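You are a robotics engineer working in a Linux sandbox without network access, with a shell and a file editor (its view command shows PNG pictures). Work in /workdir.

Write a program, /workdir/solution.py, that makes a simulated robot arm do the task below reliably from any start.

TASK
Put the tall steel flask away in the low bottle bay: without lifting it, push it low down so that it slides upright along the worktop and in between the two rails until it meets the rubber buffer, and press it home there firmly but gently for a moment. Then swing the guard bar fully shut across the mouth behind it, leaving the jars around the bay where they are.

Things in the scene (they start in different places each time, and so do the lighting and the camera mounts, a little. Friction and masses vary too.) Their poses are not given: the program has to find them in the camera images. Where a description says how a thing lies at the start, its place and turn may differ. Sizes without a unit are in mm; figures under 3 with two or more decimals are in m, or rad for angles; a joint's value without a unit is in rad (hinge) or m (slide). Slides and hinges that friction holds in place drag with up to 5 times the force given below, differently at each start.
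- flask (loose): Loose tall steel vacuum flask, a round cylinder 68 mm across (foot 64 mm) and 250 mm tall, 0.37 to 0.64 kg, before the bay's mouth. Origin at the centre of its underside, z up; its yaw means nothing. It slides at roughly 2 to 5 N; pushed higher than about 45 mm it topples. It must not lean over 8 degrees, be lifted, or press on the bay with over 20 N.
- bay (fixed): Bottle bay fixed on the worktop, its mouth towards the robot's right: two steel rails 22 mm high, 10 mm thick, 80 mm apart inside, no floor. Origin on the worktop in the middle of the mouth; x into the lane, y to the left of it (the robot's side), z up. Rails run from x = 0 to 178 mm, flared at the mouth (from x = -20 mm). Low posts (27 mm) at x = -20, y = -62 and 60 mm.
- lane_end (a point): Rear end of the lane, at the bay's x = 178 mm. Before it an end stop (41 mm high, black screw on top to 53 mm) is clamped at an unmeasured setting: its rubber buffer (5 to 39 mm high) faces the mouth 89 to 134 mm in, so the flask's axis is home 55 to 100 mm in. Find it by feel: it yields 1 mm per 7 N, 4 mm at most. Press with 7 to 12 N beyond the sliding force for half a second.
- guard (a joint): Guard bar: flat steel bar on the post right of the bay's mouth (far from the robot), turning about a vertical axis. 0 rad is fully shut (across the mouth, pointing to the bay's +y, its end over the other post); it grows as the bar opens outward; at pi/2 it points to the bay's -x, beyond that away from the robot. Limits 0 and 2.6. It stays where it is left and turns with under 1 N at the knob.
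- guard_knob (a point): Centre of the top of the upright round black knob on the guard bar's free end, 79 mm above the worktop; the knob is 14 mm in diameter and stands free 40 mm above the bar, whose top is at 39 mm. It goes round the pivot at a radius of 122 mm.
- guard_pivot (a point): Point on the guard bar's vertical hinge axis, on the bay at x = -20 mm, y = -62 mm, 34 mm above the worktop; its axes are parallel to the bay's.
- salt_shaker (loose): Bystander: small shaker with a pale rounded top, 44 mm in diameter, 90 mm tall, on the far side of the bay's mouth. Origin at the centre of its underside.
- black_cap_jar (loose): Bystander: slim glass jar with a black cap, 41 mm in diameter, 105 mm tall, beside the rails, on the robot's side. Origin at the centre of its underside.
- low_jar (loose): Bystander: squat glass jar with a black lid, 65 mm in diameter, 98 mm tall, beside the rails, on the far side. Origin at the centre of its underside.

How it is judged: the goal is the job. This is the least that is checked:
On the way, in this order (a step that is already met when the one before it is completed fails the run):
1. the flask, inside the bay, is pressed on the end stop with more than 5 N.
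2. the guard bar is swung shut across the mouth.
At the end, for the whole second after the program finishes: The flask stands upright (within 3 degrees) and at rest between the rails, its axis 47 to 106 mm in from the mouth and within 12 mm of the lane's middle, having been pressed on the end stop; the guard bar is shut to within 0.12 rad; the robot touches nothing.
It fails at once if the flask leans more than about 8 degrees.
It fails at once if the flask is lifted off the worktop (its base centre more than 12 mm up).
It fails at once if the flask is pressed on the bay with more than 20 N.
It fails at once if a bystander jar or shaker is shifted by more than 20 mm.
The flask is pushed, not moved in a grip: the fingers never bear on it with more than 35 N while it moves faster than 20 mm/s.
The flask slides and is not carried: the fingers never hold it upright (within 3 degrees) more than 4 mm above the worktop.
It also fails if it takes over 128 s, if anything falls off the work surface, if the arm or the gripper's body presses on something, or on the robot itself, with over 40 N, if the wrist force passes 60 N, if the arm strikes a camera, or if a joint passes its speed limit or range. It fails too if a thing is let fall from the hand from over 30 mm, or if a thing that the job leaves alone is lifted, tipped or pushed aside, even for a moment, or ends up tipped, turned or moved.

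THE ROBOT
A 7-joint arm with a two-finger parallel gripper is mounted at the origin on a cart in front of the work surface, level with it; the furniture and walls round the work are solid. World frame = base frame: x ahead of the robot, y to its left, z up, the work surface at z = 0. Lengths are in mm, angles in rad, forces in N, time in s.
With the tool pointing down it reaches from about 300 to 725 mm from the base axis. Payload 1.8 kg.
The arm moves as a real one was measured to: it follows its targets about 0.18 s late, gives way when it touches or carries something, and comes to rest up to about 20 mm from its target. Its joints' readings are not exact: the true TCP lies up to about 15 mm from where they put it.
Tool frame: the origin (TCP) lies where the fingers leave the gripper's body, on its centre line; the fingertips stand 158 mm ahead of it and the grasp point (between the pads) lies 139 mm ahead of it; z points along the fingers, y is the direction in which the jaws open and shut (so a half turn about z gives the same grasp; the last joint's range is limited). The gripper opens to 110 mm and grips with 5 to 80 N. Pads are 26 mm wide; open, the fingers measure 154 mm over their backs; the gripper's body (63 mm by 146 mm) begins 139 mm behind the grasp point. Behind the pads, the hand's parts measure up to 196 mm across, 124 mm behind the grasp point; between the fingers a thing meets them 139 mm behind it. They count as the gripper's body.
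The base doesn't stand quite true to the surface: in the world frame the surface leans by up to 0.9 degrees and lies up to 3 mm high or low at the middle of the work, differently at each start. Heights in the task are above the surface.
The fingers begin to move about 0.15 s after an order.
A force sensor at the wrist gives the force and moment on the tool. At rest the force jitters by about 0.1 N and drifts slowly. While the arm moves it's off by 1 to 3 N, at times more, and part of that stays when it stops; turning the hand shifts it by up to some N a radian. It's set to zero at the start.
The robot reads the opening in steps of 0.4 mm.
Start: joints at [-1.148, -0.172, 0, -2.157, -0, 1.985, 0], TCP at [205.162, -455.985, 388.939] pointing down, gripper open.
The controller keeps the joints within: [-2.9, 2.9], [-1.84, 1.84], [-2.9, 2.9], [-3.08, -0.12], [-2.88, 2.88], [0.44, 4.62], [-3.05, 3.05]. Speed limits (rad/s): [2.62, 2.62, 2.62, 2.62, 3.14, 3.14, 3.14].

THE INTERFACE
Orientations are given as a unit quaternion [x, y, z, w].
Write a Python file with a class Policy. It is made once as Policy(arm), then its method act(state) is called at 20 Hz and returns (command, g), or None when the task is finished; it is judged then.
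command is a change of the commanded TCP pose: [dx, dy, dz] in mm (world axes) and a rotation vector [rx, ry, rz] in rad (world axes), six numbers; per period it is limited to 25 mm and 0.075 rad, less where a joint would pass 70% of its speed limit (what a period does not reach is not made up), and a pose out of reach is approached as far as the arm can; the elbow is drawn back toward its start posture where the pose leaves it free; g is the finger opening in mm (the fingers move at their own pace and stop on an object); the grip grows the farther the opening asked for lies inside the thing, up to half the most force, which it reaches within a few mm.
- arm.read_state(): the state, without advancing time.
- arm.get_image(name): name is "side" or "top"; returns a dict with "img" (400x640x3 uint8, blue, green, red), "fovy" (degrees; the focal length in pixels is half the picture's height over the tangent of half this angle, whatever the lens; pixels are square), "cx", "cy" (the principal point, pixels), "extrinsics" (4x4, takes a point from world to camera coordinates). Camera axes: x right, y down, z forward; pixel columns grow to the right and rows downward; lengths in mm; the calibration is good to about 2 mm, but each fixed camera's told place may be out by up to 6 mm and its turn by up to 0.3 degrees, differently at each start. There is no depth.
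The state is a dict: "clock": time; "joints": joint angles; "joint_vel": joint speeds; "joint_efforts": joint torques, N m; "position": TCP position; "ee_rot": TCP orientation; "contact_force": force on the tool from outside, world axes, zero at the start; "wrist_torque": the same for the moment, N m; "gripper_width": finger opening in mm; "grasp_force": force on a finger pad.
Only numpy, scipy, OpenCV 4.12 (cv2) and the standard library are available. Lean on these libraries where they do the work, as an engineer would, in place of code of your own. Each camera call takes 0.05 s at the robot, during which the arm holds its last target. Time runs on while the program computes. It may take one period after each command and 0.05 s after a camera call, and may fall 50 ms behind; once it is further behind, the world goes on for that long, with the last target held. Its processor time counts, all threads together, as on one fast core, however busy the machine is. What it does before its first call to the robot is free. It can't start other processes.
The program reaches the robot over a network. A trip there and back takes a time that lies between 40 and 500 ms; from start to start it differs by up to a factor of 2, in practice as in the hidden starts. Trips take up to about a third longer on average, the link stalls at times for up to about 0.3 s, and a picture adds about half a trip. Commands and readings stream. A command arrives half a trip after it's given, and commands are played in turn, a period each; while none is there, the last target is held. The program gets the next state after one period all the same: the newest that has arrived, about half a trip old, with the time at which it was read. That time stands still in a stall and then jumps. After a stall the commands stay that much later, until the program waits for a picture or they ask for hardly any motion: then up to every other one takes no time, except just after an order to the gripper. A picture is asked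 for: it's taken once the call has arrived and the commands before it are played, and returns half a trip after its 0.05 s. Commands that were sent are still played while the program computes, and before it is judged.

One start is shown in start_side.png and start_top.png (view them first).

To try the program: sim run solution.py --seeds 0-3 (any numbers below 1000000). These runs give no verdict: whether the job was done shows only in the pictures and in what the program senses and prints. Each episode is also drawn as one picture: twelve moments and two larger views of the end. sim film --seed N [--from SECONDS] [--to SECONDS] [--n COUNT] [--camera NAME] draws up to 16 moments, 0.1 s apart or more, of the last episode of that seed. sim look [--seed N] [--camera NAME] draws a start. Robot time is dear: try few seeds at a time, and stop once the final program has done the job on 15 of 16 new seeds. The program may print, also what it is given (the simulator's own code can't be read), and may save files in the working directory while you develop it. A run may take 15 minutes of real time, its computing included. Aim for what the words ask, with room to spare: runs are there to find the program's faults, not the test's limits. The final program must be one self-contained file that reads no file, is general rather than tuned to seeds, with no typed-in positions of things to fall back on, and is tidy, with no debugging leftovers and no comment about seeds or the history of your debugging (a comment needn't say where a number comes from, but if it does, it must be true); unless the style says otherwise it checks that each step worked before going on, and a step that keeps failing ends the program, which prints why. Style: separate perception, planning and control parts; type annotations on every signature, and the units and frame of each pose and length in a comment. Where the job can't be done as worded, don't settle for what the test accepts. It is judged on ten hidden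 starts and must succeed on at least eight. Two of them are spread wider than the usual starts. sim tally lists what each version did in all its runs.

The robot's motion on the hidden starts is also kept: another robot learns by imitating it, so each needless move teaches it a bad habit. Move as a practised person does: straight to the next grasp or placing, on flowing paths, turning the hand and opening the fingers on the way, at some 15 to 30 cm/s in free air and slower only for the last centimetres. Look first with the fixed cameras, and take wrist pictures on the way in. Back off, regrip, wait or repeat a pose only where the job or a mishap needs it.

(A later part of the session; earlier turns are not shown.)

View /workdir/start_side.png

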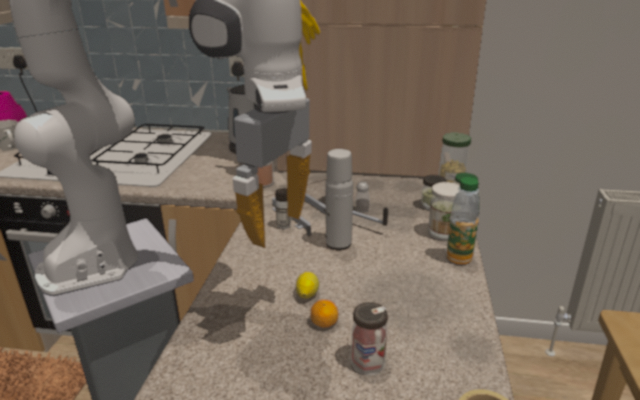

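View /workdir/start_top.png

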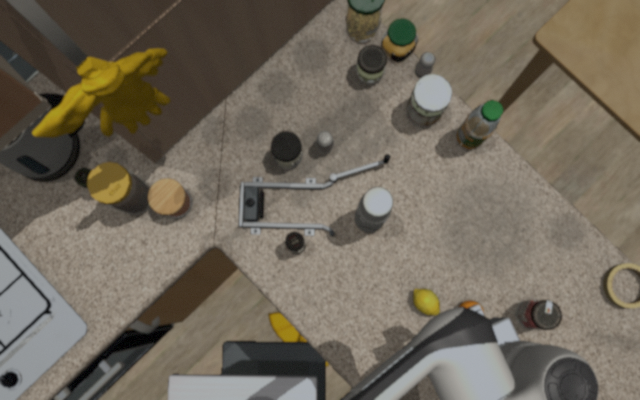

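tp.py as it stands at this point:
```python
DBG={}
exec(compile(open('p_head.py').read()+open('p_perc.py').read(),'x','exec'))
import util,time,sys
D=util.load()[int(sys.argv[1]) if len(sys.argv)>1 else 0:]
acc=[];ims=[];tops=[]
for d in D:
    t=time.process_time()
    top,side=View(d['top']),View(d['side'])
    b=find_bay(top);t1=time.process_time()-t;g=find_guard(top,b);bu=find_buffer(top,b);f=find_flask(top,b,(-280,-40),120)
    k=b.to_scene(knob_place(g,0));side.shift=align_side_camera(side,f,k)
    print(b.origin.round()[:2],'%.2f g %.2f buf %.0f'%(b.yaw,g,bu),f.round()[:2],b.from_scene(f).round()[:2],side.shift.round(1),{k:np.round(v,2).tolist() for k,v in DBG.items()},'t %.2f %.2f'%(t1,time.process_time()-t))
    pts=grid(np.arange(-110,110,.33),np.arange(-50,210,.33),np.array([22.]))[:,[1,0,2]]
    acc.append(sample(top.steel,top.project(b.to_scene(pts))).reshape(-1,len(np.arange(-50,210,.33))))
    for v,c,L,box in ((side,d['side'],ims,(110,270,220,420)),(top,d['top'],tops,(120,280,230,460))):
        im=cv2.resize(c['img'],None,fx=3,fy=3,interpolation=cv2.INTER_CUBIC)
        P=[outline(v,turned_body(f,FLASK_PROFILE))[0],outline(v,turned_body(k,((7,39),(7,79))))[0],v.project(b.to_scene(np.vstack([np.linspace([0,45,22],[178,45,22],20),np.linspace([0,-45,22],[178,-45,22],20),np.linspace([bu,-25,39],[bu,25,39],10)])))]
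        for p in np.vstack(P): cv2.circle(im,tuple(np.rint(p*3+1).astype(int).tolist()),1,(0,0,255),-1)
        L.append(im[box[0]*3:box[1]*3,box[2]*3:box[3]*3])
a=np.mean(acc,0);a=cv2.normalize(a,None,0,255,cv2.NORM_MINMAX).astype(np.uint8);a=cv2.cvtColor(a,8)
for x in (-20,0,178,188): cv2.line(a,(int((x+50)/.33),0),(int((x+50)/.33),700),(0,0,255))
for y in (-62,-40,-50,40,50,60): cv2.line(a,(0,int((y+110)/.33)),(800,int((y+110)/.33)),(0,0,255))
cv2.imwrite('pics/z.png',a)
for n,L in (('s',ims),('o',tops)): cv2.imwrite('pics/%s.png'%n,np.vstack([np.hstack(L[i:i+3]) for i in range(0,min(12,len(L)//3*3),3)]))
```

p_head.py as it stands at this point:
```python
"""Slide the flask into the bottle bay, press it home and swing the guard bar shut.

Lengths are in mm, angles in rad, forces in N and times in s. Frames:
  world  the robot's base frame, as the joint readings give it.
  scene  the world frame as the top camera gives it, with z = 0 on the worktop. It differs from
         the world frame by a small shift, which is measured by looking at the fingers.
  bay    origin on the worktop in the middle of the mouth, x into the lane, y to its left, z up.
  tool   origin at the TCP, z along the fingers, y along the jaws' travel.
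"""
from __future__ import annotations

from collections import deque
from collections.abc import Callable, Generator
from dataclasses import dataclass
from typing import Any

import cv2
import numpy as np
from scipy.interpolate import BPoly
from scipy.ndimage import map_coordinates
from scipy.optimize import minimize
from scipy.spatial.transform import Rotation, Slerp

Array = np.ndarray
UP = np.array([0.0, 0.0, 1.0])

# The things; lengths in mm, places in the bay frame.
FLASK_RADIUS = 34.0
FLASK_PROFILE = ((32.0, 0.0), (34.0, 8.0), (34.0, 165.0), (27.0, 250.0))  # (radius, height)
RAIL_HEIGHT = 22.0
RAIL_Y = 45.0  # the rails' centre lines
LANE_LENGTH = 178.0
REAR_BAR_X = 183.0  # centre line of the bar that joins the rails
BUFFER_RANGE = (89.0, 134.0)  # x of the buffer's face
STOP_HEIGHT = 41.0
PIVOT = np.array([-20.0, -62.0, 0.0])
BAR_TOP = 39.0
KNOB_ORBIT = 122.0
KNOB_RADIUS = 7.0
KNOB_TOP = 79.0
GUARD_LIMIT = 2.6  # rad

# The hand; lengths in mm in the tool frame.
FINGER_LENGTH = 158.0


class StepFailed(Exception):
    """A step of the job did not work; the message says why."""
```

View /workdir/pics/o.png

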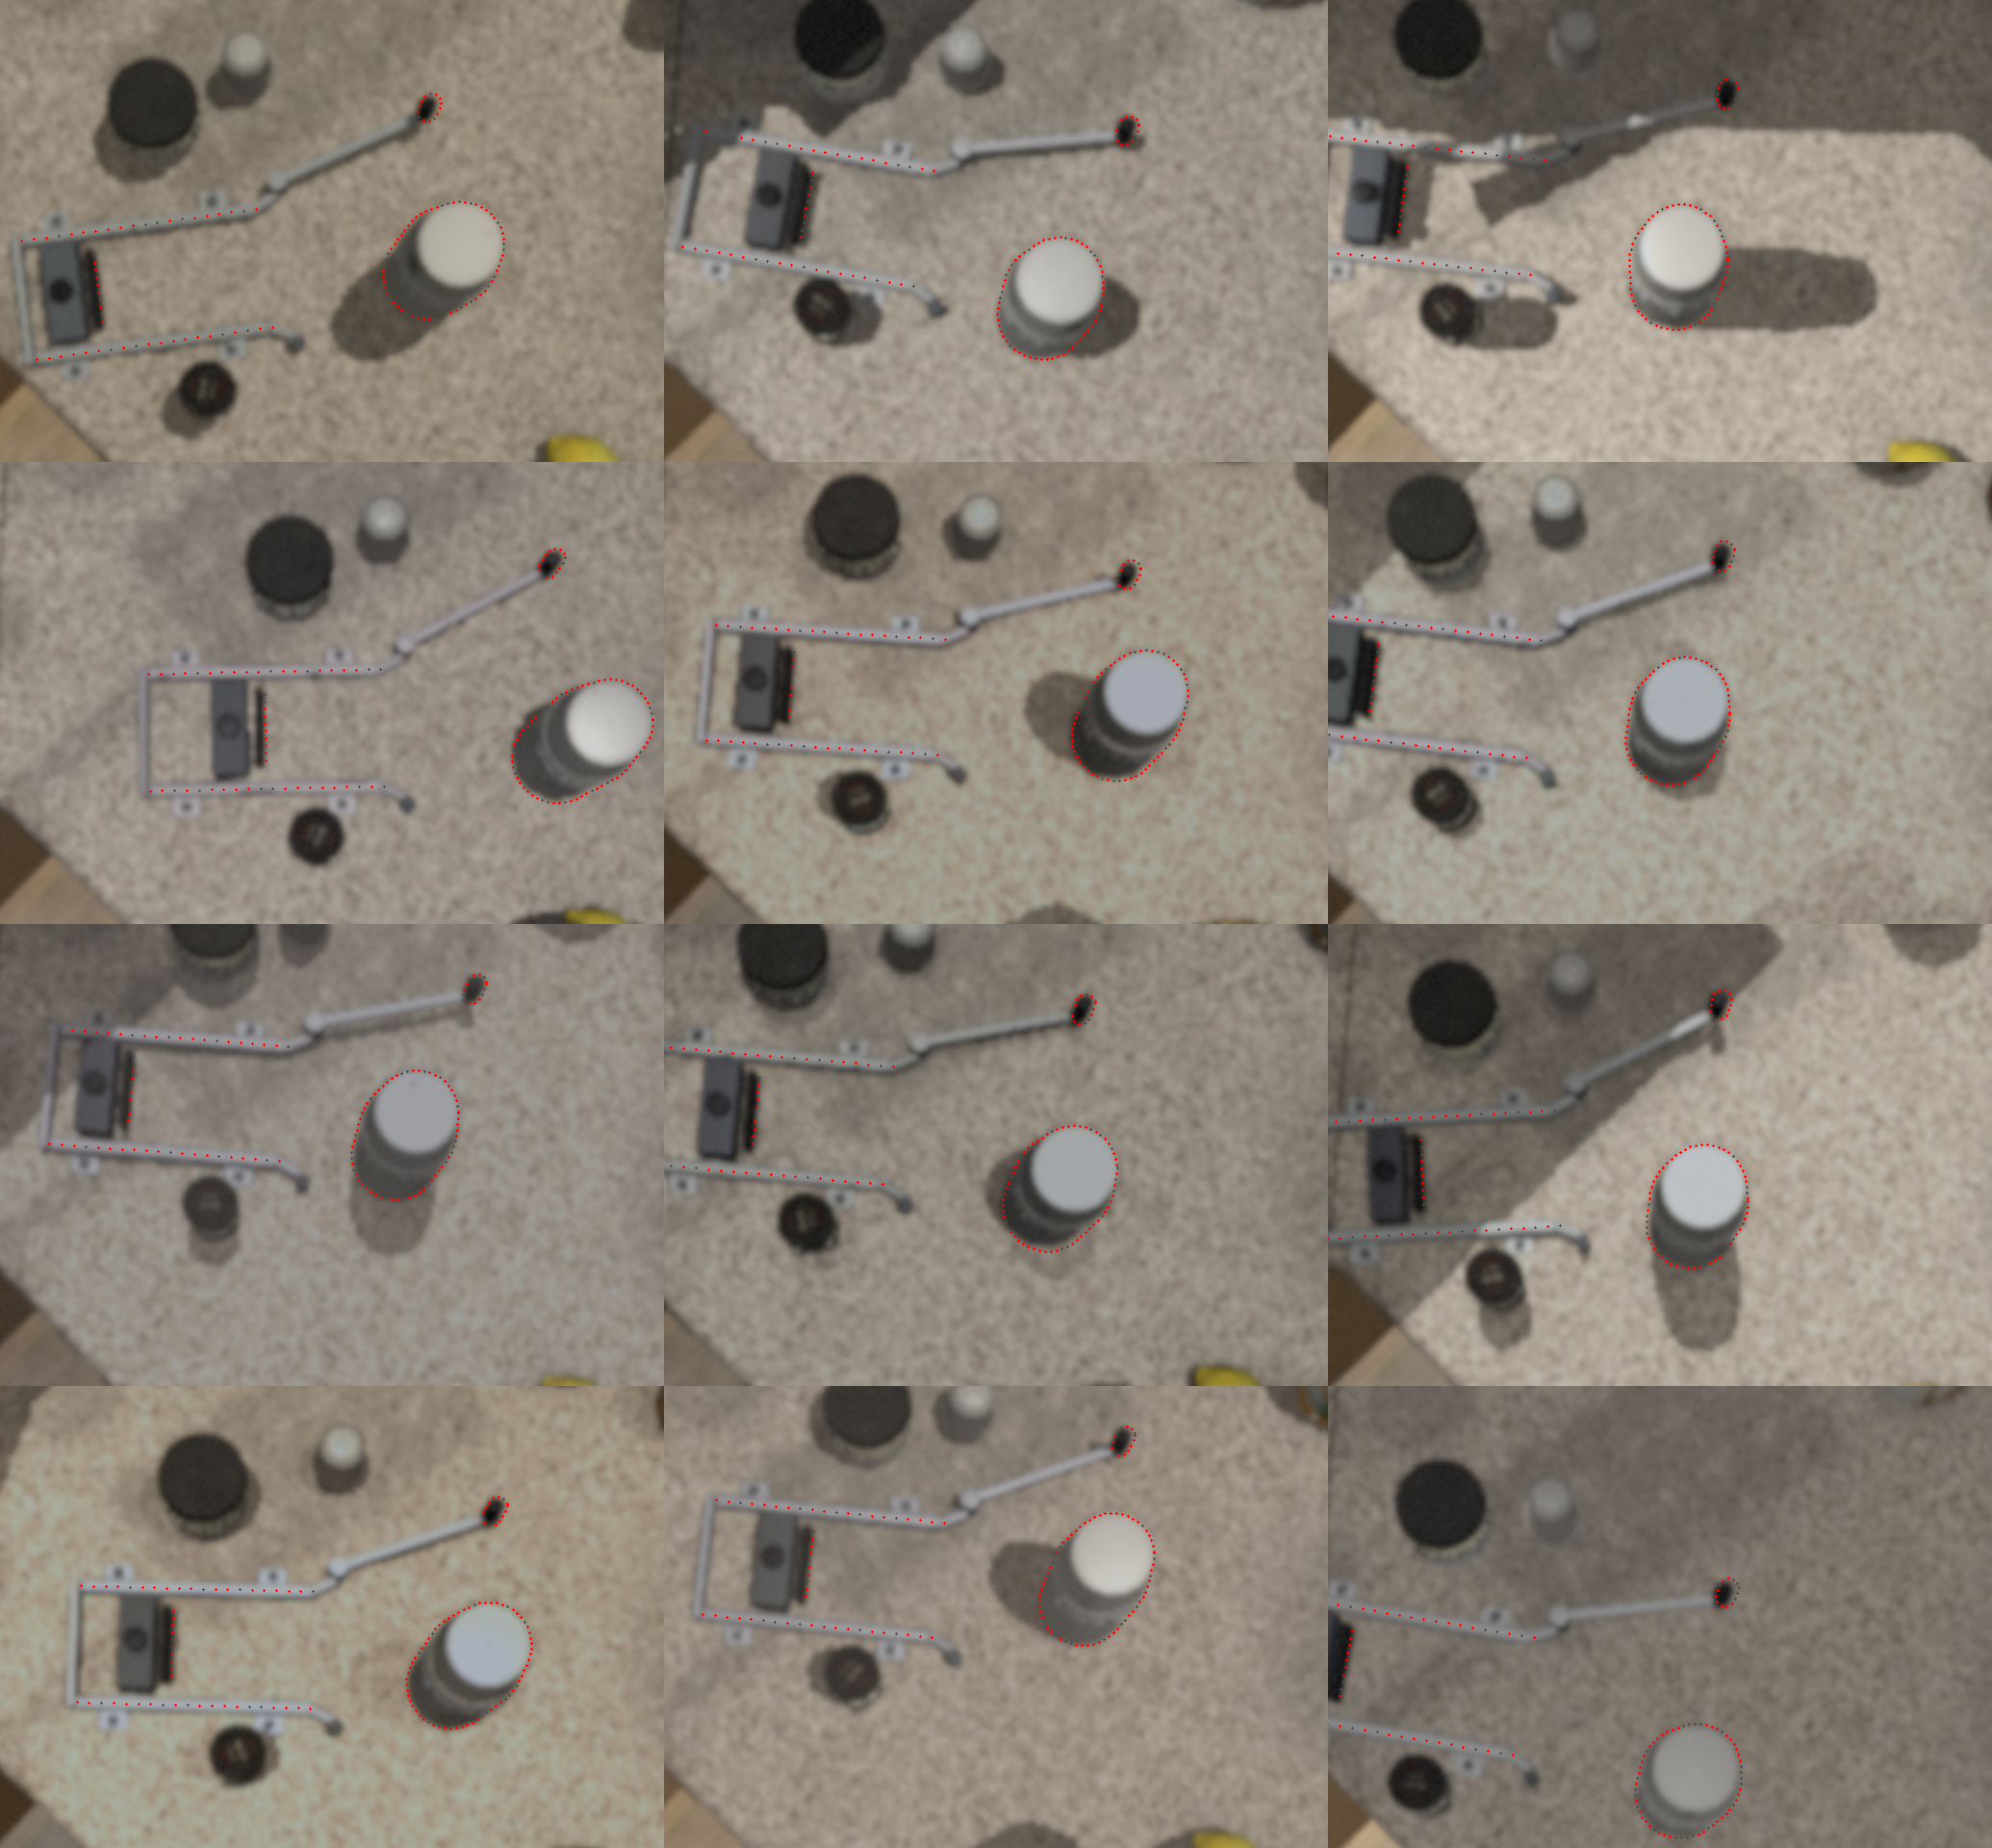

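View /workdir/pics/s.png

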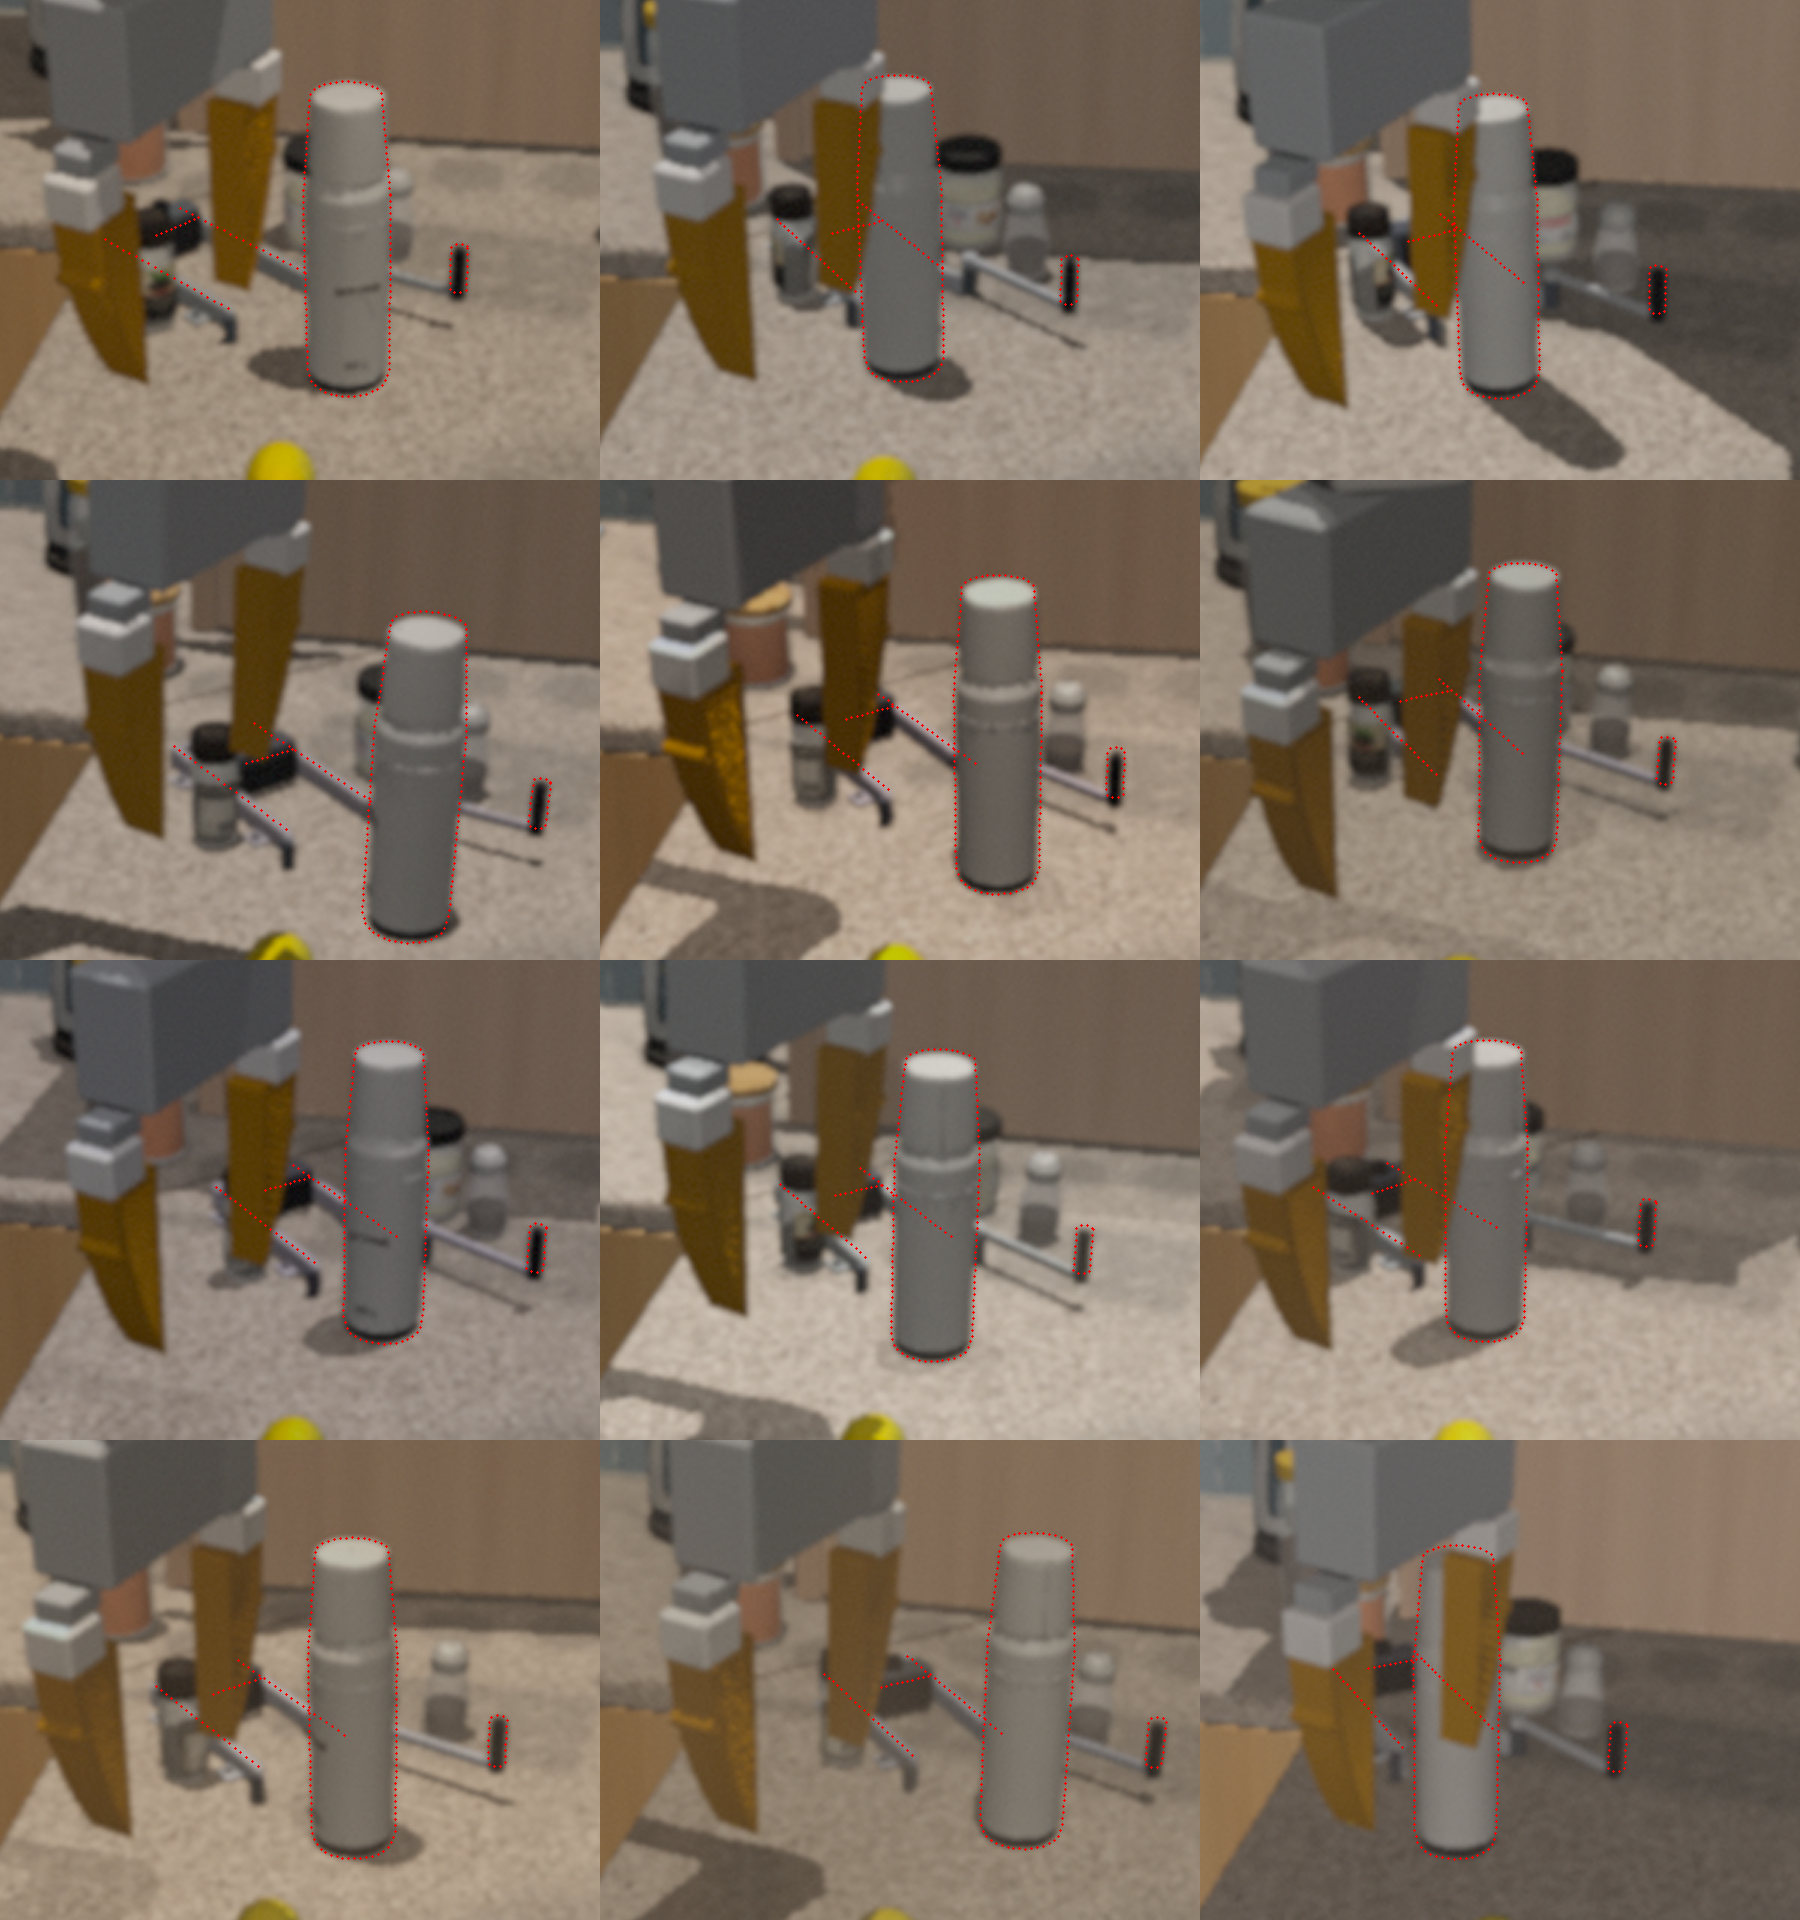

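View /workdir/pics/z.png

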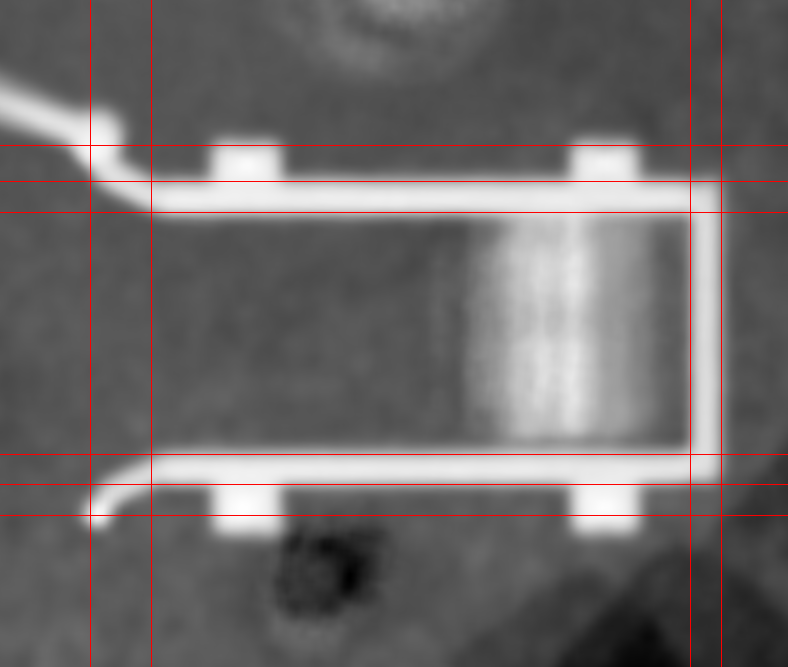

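```bash
cd /workdir; sed -i 's/REAR_BAR_X = 183.0/REAR_BAR_X = 181.0/' p_head.py
cat > e1.py <<'E'
import pickle
DBG={}
def att(head,tilt):
    f=np.array([np.cos(head),np.sin(head),0]);z=f*np.sin(tilt)-UP*np.cos(tilt);y=np.cross(UP,f)
    return Rotation.from_matrix(np.column_stack([np.cross(y,z),y,z]))
class Policy:
    def __init__(s,arm):
        s.arm=arm;s.log=[];s.pics=[];s.g=s.run()
    def act(s,st):
        s.st=st
        c=next(s.g,None)
        if c is None: pickle.dump((s.log,s.pics),open('/workdir/data/e1_%d.pkl'%(abs(s.f[0])*100),'wb'))
        return c
    def go(s,tip,rot,T,w=40):
        t0=s.p+s.r.apply([0,0,158]);sl=Slerp([0,1],Rotation.concatenate([s.r,rot]));n=int(T*20)
        for i in range(1,n+1):
            u=i/n;u=u*u*(3-2*u);r=sl(u);t=t0+(tip-t0)*np.array([u,u,u**3 if T>2.05 and T<2.15 else u]);p=t-r.apply([0,0,158])
            c=np.r_[p-s.p,(r*s.r.inv()).as_rotvec()];s.p,s.r=p,r
            s.log.append((s.st,p,r.as_quat()));yield c,w
    def pic(s):
        d={n:s.arm.get_image(n) for n in('top','side')};d['st']=s.arm.read_state();s.pics.append(d)
    def run(s):
        s.p=s.st['position'].copy();s.r=Rotation.from_quat(s.st['ee_rot'])
        s.pic();top=View(s.pics[0]['top']);b=find_bay(top);f=s.f=find_flask(top,b,(-280,-40),120)
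        d=b.to_scene([-35,0,0])-f;d/=np.linalg.norm(d);h=np.arctan2(d[1],d[0]);R=att(h,.38)
        A=f-70*d+55*UP
        yield from s.go(A,R,2.1);yield from s.go(A,R,1.5);s.pic()
        yield from s.go(A-100*d,R,1.5);yield from s.go(A-100*d,R,1);s.pic()
        yield from s.go(A,R,3);yield from s.go(A,R,1)
        yield from s.go(A-15*UP,R,1);yield from s.go(A-15*UP,R,1);s.pic()
        R=att(h+.4,.38)
        yield from s.go(A+30*UP,R,1,70);yield from s.go(A+30*UP,R,1,70);s.pic()
E
cat p_head.py p_perc.py e1.py > t1.py; sim run t1.py --seeds 3-4
cat > pl1.py <<'E'
import pickle,glob,numpy as np,cv2
from scipy.spatial.transform import Rotation as R
np.set_printoptions(suppress=True,linewidth=200,precision=1)
ims=[]
for f in sorted(glob.glob('data/e1_*')):
    L,P=pickle.load(open(f,'rb'));print(f)
    for st,p,q in L[::5]:
        r=R.from_quat(st['ee_rot']);t=st['position']+r.apply([0,0,158]);c=p+R.from_quat(q).apply([0,0,158])
        print('%.2f'%st['clock'],c,t-c,np.degrees((r*R.from_quat(q).inv()).as_rotvec()),st['contact_force'],'%.1f'%st['gripper_width'])
    print(st['joints'].round(2).tolist())
    for n,b in(('top',(130,330,340,540)),('side',(120,320,250,450))):
        ims.append(np.hstack([cv2.resize(d[n]['img'][b[0]:b[1],b[2]:b[3]],None,fx=2.4,fy=2.4,interpolation=cv2.INTER_CUBIC) for d in P[1:]]))
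cv2.imwrite('pics/z.png',np.vstack(ims))
E
python3 pl1.py; python3 -c "import matplotlib"
```

View /workdir/pics/z.png

```text
seed 3: ran (24.36 s, 0.06 s of it while the program computed)
  peaks (forces smoothed over 0.04 s; joint_speed as a share of its limit): {'wrist_N': 1.24, 'joint_speed': 0.21}
seed 4: ran (22.23 s, 0.07 s of it while the program computed)
  peaks (forces smoothed over 0.04 s; joint_speed as a share of its limit): {'wrist_N': 1.24, 'joint_speed': 0.25}
seed 3 drawn, picture: /workdir/pics/film_14_3.png
seed 4 drawn, picture: /workdir/pics/film_14_4.png
2 run
data/e1_45661.pkl
0.00 [ 205.3 -455.3  226. ] [-0.4 -0.   0. ] [-0.  -0.   0.1] [0. 0. 0.] 110.4
1.71 [ 217.9 -454.3  226. ] [-13.  -1.   0.] [-1.2 -0.1  2.1] [-0.1  0.  -0.1] 110.4
1.88 [ 244.8 -452.4  225.2] [-39.9  -2.9   0.8] [-3.7 -0.3  6.4] [-0.1  0.  -0.1] 110.4
2.17 [ 281.2 -449.7  220.1] [-76.3  -5.6   5.9] [-7.  -0.6 12.2] [-0.1 -0.  -0.1] 110.4
2.47 [ 322.4 -446.6  204.6] [-114.9   -8.    20.3] [-10.7  -0.9  18.3] [-0.8  0.  -0.5] 43.1
2.73 [ 363.6 -443.6  173.4] [-133.7   -9.1   50.5] [-13.2  -1.   21.4] [ 0.4 -0.  -0.3] 40.1
2.97 [ 400.  -440.9  128.2] [-137.8   -8.3   93.4] [-13.9  -1.   22.1] [ 0.3 -0.8 -0.8] 40.1
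3.21 [ 426.9 -438.9   81.9] [-126.2   -7.7  129.5] [-13.   -1.   20.3] [-0.3 -1.1  0.4] 40.1
3.42 [ 439.5 -438.    55.9] [-102.6   -6.6  134.7] [-10.9  -0.9  16.6] [-0.8  0.   0.8] 40.1
3.72 [ 439.9 -438.    55. ] [-61.1   0.7  89.7] [-5.9 -0.1  9.6] [ 1.  -1.1  0.4] 40.1
3.97 [ 439.9 -438.    55. ] [-32.9   4.9  42. ] [-2.5  0.5  5. ] [ 0.4 -1.2  0.3] 40.1
4.17 [ 439.9 -438.    55. ] [-17.6   5.8   8.7] [-0.9  0.8  2.6] [ 1.1 -0.5 -1.5] 40.1
4.45 [ 439.9 -438.    55. ] [-10.7   4.   -6.1] [-0.3  0.9  1.6] [-0.2 -0.9 -0.2] 40.1
4.72 [ 439.9 -438.    55. ] [-8.1  1.  -3.2] [-0.6  0.7  1.4] [ 0.1 -0.5 -0.2] 40.1
4.95 [ 439.9 -438.    55. ] [-7.8  1.2 -3.1] [-0.6  0.7  1.4] [-0.2 -0.5 -0.2] 40.1
7.10 [ 438.7 -442.7   55. ] [-5.7  6.7 -2.9] [-0.5  0.7  1.4] [ 0.3 -0.5 -0.3] 40.1
7.32 [ 434.7 -459.    55. ] [-1.7 23.  -2.9] [-0.6  0.7  1.4] [ 0.3 -0.5 -0.3] 40.1
7.57 [ 429.2 -481.7   55. ] [ 3.9 45.7 -2.9] [-0.6  0.7  1.4] [ 0.3 -0.5 -0.4] 40.1
7.90 [ 423.3 -505.5   55. ] [ 9.9 68.3 -2.2] [-0.6  0.6  1.3] [ 0.  -0.6  0.1] 40.1
8.13 [ 418.5 -525.    55. ] [15.  76.7 -0.6] [-1.2  0.2  0.7] [-0.1 -1.  -0.1] 40.1
8.37 [ 416.1 -534.8   55. ] [15.6 67.9 -0.3] [-1.2 -0.1 -0.3] [ 0.1 -0.9  0.3] 40.1
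8.65 [ 416.  -535.1   55. ] [ 9.4 42.   0.1] [-1. -0. -1.] [ 0.6 -0.2  0.3] 40.1
8.88 [ 416.  -535.1   55. ] [ 4.6 21.7 -0.1] [-0.9  0.  -1.1] [ 0.3 -1.5 -0.4] 40.1
9.13 [ 416.  -535.1   55. ] [ 2.1  6.5 -1.1] [-0.8 -0.  -1.1] [ 0.2 -1.1 -0.6] 40.1
9.40 [ 416.  -535.1   55. ] [ 2.6  1.2 -2.7] [-0.9 -0.1 -1.1] [-0.  -0.9 -0.4] 40.1
11.41 [ 416.3 -533.9   55. ] [ 1.3 -1.1 -2.4] [-1.   0.1 -1. ] [ 0.2 -0.6 -0.2] 40.1
11.63 [ 417.5 -529.2   55. ] [ 0.2 -5.8 -2.4] [-1.   0.1 -1. ] [ 0.1 -0.7 -0.2] 40.1
11.93 [ 419.3 -521.7   55. ] [ -1.6 -13.3  -2.4] [-1.   0.1 -1. ] [ 0.2 -0.7 -0.3] 40.1
12.18 [ 421.7 -512.    55. ] [ -3.7 -22.7  -2.4] [-1.   0.1 -0.9] [ 0.2 -0.7 -0.1] 40.1
12.32 [ 424.4 -500.9   55. ] [ -5.5 -33.2  -2.2] [-1.   0.1 -0.8] [ 0.2 -0.7 -0.3] 40.1
12.64 [ 427.4 -489.    55. ] [ -5.2 -42.4  -2. ] [-0.8 -0.2 -0.6] [ 0.5 -1.2 -0.1] 40.1
12.91 [ 430.3 -476.9   55. ] [ -6.1 -45.7  -5.3] [-0.  -0.1 -0.2] [ 0.9 -0.7 -0.7] 40.1
13.15 [ 433.2 -465.3   55. ] [ -7.6 -47.3  -5.6] [ 0.3 -0.   0.2] [ 0.5 -1.  -0.5] 40.1
13.43 [ 435.7 -455.    55. ] [ -7.3 -45.1  -4.9] [0.2 0.  0.8] [ 0.4 -1.1  0.1] 40.1
13.68 [ 437.8 -446.6   55. ] [ -7.5 -41.8  -5.2] [0.1 0.1 1.2] [ 0.2 -0.9 -0.1] 40.1
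13.89 [ 439.2 -440.7   55. ] [ -7.5 -38.   -5.4] [0.  0.3 1.4] [-0.1 -1.3 -0.3] 40.1
14.14 [ 439.9 -438.1   55. ] [ -6.4 -29.6  -5.6] [-0.1  0.5  1.5] [-0.7 -0.7 -0.1] 40.1
14.43 [ 439.9 -438.    55. ] [ -4.4 -18.5  -5.5] [-0.1  0.6  1.6] [ 0.4 -0.9 -0.1] 40.1
14.59 [ 439.9 -438.    55. ] [ -3.5 -13.1  -5.4] [-0.1  0.6  1.6] [-0.  -0.9 -0.2] 40.1
14.89 [ 439.9 -438.    55. ] [-2.6 -6.5 -5.2] [-0.   0.6  1.6] [ 0.1 -0.8 -0.1] 40.1
15.12 [ 439.9 -438.    55. ] [-2.6 -4.5 -5. ] [-0.   0.6  1.6] [ 0.2 -1.  -0.3] 40.1
15.42 [ 439.9 -438.    53.4] [-2.6 -4.3 -3.4] [-0.   0.6  1.5] [ 0.2 -0.9 -0.2] 40.1
15.63 [ 439.9 -438.    48.6] [-2.5 -4.2  1.4] [0.  0.6 1.5] [ 0.3 -0.9 -0.1] 40.1
15.91 [ 439.9 -438.    43.2] [-2.3 -4.1  6.9] [0.  0.6 1.5] [ 0.5 -0.9 -0.2] 40.1
16.16 [ 439.9 -438.    40.1] [-2.2 -3.9  9.6] [0.  0.6 1.5] [ 0.3 -0.9 -0.2] 40.1
16.37 [ 439.9 -438.    40. ] [-2.4 -3.5  7.8] [-0.   0.6  1.4] [ 0.1 -1.   0. ] 40.1
16.54 [ 439.9 -438.    40. ] [-2.9 -2.7  5.2] [-0.   0.6  1.4] [ 0.1 -0.8 -0.1] 40.1
16.89 [ 439.9 -438.    40. ] [-3.9 -1.3  0.7] [-0.1  0.7  1.2] [-0.1 -0.5 -0.5] 40.1
17.07 [ 439.9 -438.    40. ] [-4.1 -0.9 -0.2] [-0.1  0.7  1.2] [ 0.1 -0.5 -0.2] 40.1
19.13 [ 439.9 -438.    44.7] [-3.9 -0.8 -4.8] [-0.1  0.7 -1.2] [ 0.4 -0.4 -0. ] 40.1
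19.34 [ 439.9 -438.    59.1] [ -3.9  -0.8 -19.3] [-0.1  0.7 -8.5] [ 0.4 -0.6  0. ] 40.1
19.65 [ 439.9 -438.    75.3] [ -3.9  -0.8 -35.4] [ -0.2   0.7 -16.8] [ 0.4 -0.6  0.1] 40.1
19.91 [ 439.9 -438.    84.7] [ -2.2   0.3 -44.5] [ -0.2   0.4 -20.9] [-0.4 -0.4 -0.3] 69.2
20.12 [ 439.9 -438.    85. ] [ -0.3   1.4 -36.1] [ -0.6  -0.2 -16.5] [-0.1 -1.4 -1.6] 69.9
20.34 [ 439.9 -438.    85. ] [ -0.8   2.8 -16.2] [-0.8 -0.2 -9.2] [-0.3 -0.2 -0.1] 69.9
20.64 [ 439.9 -438.    85. ] [ 1.3  2.4 -1. ] [-0.9 -0.4 -2.3] [ 0.3 -0.3 -0.1] 69.9
20.87 [ 439.9 -438.    85. ] [ 3.   1.8 -1.5] [-0.9 -0.6 -1.3] [ 0.1 -0.4 -0.1] 69.9
[-0.99, 0.66, 0.14, -1.38, 0.12, 1.73, 0.54]
data/e1_49780.pkl
0.00 [ 205.3 -455.   226. ] [-0.4 -0.3  0. ] [-0.  -0.   0.1] [0. 0. 0.] 110.4
1.42 [ 219.6 -445.6  226. ] [-14.8  -9.8   0. ] [-1.2 -0.   2.5] [0.1 0.  0. ] 110.4
1.73 [ 250.2 -425.4  225.2] [-45.3 -29.9   0.8] [-3.7 -0.1  7.8] [0.1 0.1 0.1] 110.4
1.97 [ 291.5 -398.   220.1] [-84.1 -56.1   5.7] [-7.1 -0.1 14.5] [-0.4 -0.   0.2] 46.5
2.24 [ 338.2 -367.2  204.6] [-108.4  -72.3   18.3] [-9.9 -0.  18.8] [-0.5 -0.  -0.2] 40.1
2.39 [ 385.  -336.3  173.4] [-138.9  -91.9   48.5] [-12.6  -0.   24.4] [ 0.1  0.  -0.5] 40.1
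2.69 [ 426.3 -308.9  128.2] [-136.5  -89.7   89.2] [-12.5  -0.2  23.6] [-0.1  0.5  0.6] 40.1
2.96 [ 456.8 -288.8   81.9] [-116.8  -74.6  118.1] [-10.8  -0.1  20.4] [-0.3  2.9  0.2] 40.1
3.17 [ 471.2 -279.3   55.9] [-96.2 -54.4 120. ] [-8.   0.4 16.6] [0.5 0.7 1.5] 40.1
3.48 [ 471.6 -279.    55. ] [-43.  -24.6  65.8] [-3.8  0.4  8.1] [ 0.6  2.4 -0.3] 40.1
3.73 [ 471.6 -279.    55. ] [-15.8  -6.7  18.9] [-1.3  0.6  3.6] [ 1.2  1.8 -0. ] 40.1
3.97 [ 471.6 -279.    55. ] [-7.7  1.2 -4.3] [-0.2  0.9  1.9] [-0.3  1.4 -1.5] 40.1
4.15 [ 471.6 -279.    55. ] [-7.1  1.6 -5.1] [-0.1  0.9  1.7] [-0.6  1.3 -0.1] 40.1
4.47 [ 471.6 -279.    55. ] [-6.8  1.8 -5. ] [-0.   0.9  1.6] [-0.4  1.5 -0.2] 40.1
4.70 [ 471.6 -279.    55. ] [-6.7  1.8 -5. ] [0.  0.9 1.5] [-0.3  1.4 -0.1] 40.1
6.42 [ 469.8 -283.5   55. ] [-4.9  6.2 -5.5] [-0.   0.9  1.4] [-0.4  1.7 -0.1] 40.1
6.68 [ 463.5 -299.    55. ] [ 1.4 21.8 -5.5] [-0.   0.9  1.4] [-0.4  1.6 -0. ] 40.1
6.94 [ 454.8 -320.7   55. ] [ 9.6 42.4 -5.5] [-0.   1.   1.3] [0.1 2.1 0.2] 40.1
7.17 [ 445.6 -343.5   55. ] [16.3 56.5 -4.4] [-0.4  0.9  0.5] [-0.4  1.3 -0. ] 40.1
7.44 [ 438.1 -362.1   55. ] [20.6 60.7 -2. ] [-1.   0.7 -0.5] [-0.7  2.4 -0.3] 40.1
7.67 [ 434.3 -371.4   55. ] [18.3 49.1 -0.9] [-1.3  0.2 -0.9] [0.2 2.5 0.2] 40.1
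7.91 [ 434.2 -371.7   55. ] [10.  27.9 -1.2] [-1.1  0.  -1.1] [-0.3  2.6 -0. ] 40.1
8.09 [ 434.2 -371.7   55. ] [ 4.9 13.9 -1.6] [-1.1  0.  -1.2] [-0.7  0.9 -0.9] 40.1
8.43 [ 434.2 -371.7   55. ] [ 1.4  1.3 -2.3] [-1.1  0.  -1.2] [-0.5  1.8 -0.3] 40.1
8.68 [ 434.2 -371.7   55. ] [ 1.4  1.  -2.5] [-1.1  0.  -1.2] [-0.3  1.9 -0.3] 40.1
10.25 [ 434.7 -370.5   55. ] [ 0.4 -0.5 -2.7] [-1.2  0.1 -1.1] [-0.3  1.7 -0.1] 40.1
10.53 [ 436.5 -366.1   55. ] [-1.4 -4.9 -2.7] [-1.2  0.1 -1.1] [-0.4  1.6 -0.1] 40.1
10.76 [ 439.4 -358.9   55. ] [ -4.3 -12.1  -2.7] [-1.2  0.1 -1. ] [-0.4  1.6 -0.1] 40.1
10.99 [ 443.1 -349.7   55. ] [ -6.9 -20.2  -2.6] [-1.1  0.1 -0.9] [-0.3  2.1 -0.3] 40.1
11.27 [ 447.4 -339.1   55. ] [ -7.6 -26.8  -2.1] [-1.  -0.1 -0.5] [-0.5  1.8  0. ] 40.1
11.53 [ 452.  -327.7   55. ] [ -7.8 -32.1  -2. ] [-0.8 -0.2  0.2] [-0.4  1.9 -0.5] 40.1
11.78 [ 456.6 -316.1   55. ] [ -9.8 -34.5  -4.1] [-0.3 -0.1  0.8] [-0.2  1.6 -0.5] 40.1
12.00 [ 461.1 -305.1   55. ] [-11.2 -34.9  -5.9] [0.1 0.2 1.2] [ 0.   0.9 -0.1] 40.1
12.21 [ 465.  -295.3   55. ] [-12.4 -34.1  -5.5] [0.4 0.6 1.4] [-0.6  1.7 -0.2] 40.1
12.52 [ 468.3 -287.2   55. ] [-11.2 -28.5  -5.1] [0.2 0.8 1.6] [-0.2  1.4 -0.1] 40.1
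12.78 [ 470.6 -281.6   55. ] [ -9.6 -23.7  -5.2] [0.2 0.9 1.6] [-0.3  1.3 -0.1] 40.1
13.01 [ 471.6 -279.1   55. ] [ -7.5 -18.2  -5.2] [0.2 0.9 1.6] [-0.1  1.7  0.2] 40.1
13.28 [ 471.6 -279.    55. ] [-4.3 -9.9 -5.2] [0.2 0.9 1.6] [-0.3  2.   0.1] 40.1
13.53 [ 471.6 -279.    55. ] [-2.6 -5.  -5.1] [0.2 0.9 1.6] [-0.4  1.6 -0.3] 40.1
13.75 [ 471.6 -279.    55. ] [-2.1 -3.3 -5. ] [0.2 0.9 1.7] [-0.3  1.6 -0.2] 40.1
13.99 [ 471.6 -279.    55. ] [-2.  -3.1 -4.9] [0.2 0.9 1.6] [-0.2  1.8 -0.2] 40.1
14.18 [ 471.6 -279.    53.4] [-1.8 -2.8 -3.3] [0.2 0.8 1.6] [-0.3  1.6 -0.1] 40.1
14.53 [ 471.6 -279.    48.6] [-1.3 -2.3  1.6] [0.2 0.8 1.6] [-0.2  1.7  0.1] 40.1
14.78 [ 471.6 -279.    43.2] [-1.  -2.   6.9] [0.2 0.8 1.6] [-0.3  1.6 -0.1] 40.1
15.02 [ 471.6 -279.    40.1] [-1.4 -1.8  8.7] [0.2 0.8 1.5] [-0.3  1.3 -0.2] 40.1
15.28 [ 471.6 -279.    40. ] [-2.6 -0.9  5.5] [0.1 0.8 1.3] [-0.2  1.3 -0.2] 40.1
15.52 [ 471.6 -279.    40. ] [-3.7 -0.2  2.8] [-0.   0.9  1.2] [-0.5  1.4 -0.3] 40.1
15.76 [ 471.6 -279.    40. ] [-4.3  0.3  1.5] [-0.   0.9  1.1] [-0.3  1.7  0. ] 40.1
15.94 [ 471.6 -279.    40. ] [-4.3  0.2  1.4] [-0.   0.9  1.1] [-0.4  1.5  0.2] 40.1
17.58 [ 471.6 -279.    44.7] [-4.3  0.2 -3.4] [-0.1  0.9 -1.3] [-0.5  1.7  0.1] 40.1
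17.84 [ 471.6 -279.    59.1] [ -4.3   0.2 -17.8] [-0.1  0.9 -8.7] [-0.5  1.6  0.1] 40.1
18.08 [ 471.6 -279.    75.3] [ -4.1   0.6 -34. ] [ -0.2   0.9 -16.9] [-0.3  1.2  0.1] 63.5
18.34 [ 471.6 -279.    84.7] [ -1.8   1.3 -38.7] [ -0.6   0.1 -18. ] [-0.1  0.9 -1.6] 69.9
18.57 [ 471.6 -279.    85. ] [ -2.1   1.3 -21.3] [ -0.8  -0.1 -10.9] [-1.4  0.8 -0.7] 69.9
18.84 [ 471.6 -279.    85. ] [-0.9  0.4 -6.2] [-1.  -0.3 -4.8] [-0.3  1.  -0.7] 69.9
19.10 [ 471.6 -279.    85. ] [ 0.7  0.3 -1.4] [-0.9 -0.4 -1.7] [ 0.1  0.6 -0.2] 69.9
19.32 [ 471.6 -279.    85. ] [ 1.2  0.3 -2.2] [-0.9 -0.5 -1.3] [-0.1  0.6 -0.3] 69.9
[-0.81, 0.34, 0.13, -1.91, 0.27, 2.0, 0.75]
Traceback (most recent call last):
  File "<string>", line 1, in <module>
    import matplotlib
ModuleNotFoundError: No module named 'matplotlib'
```

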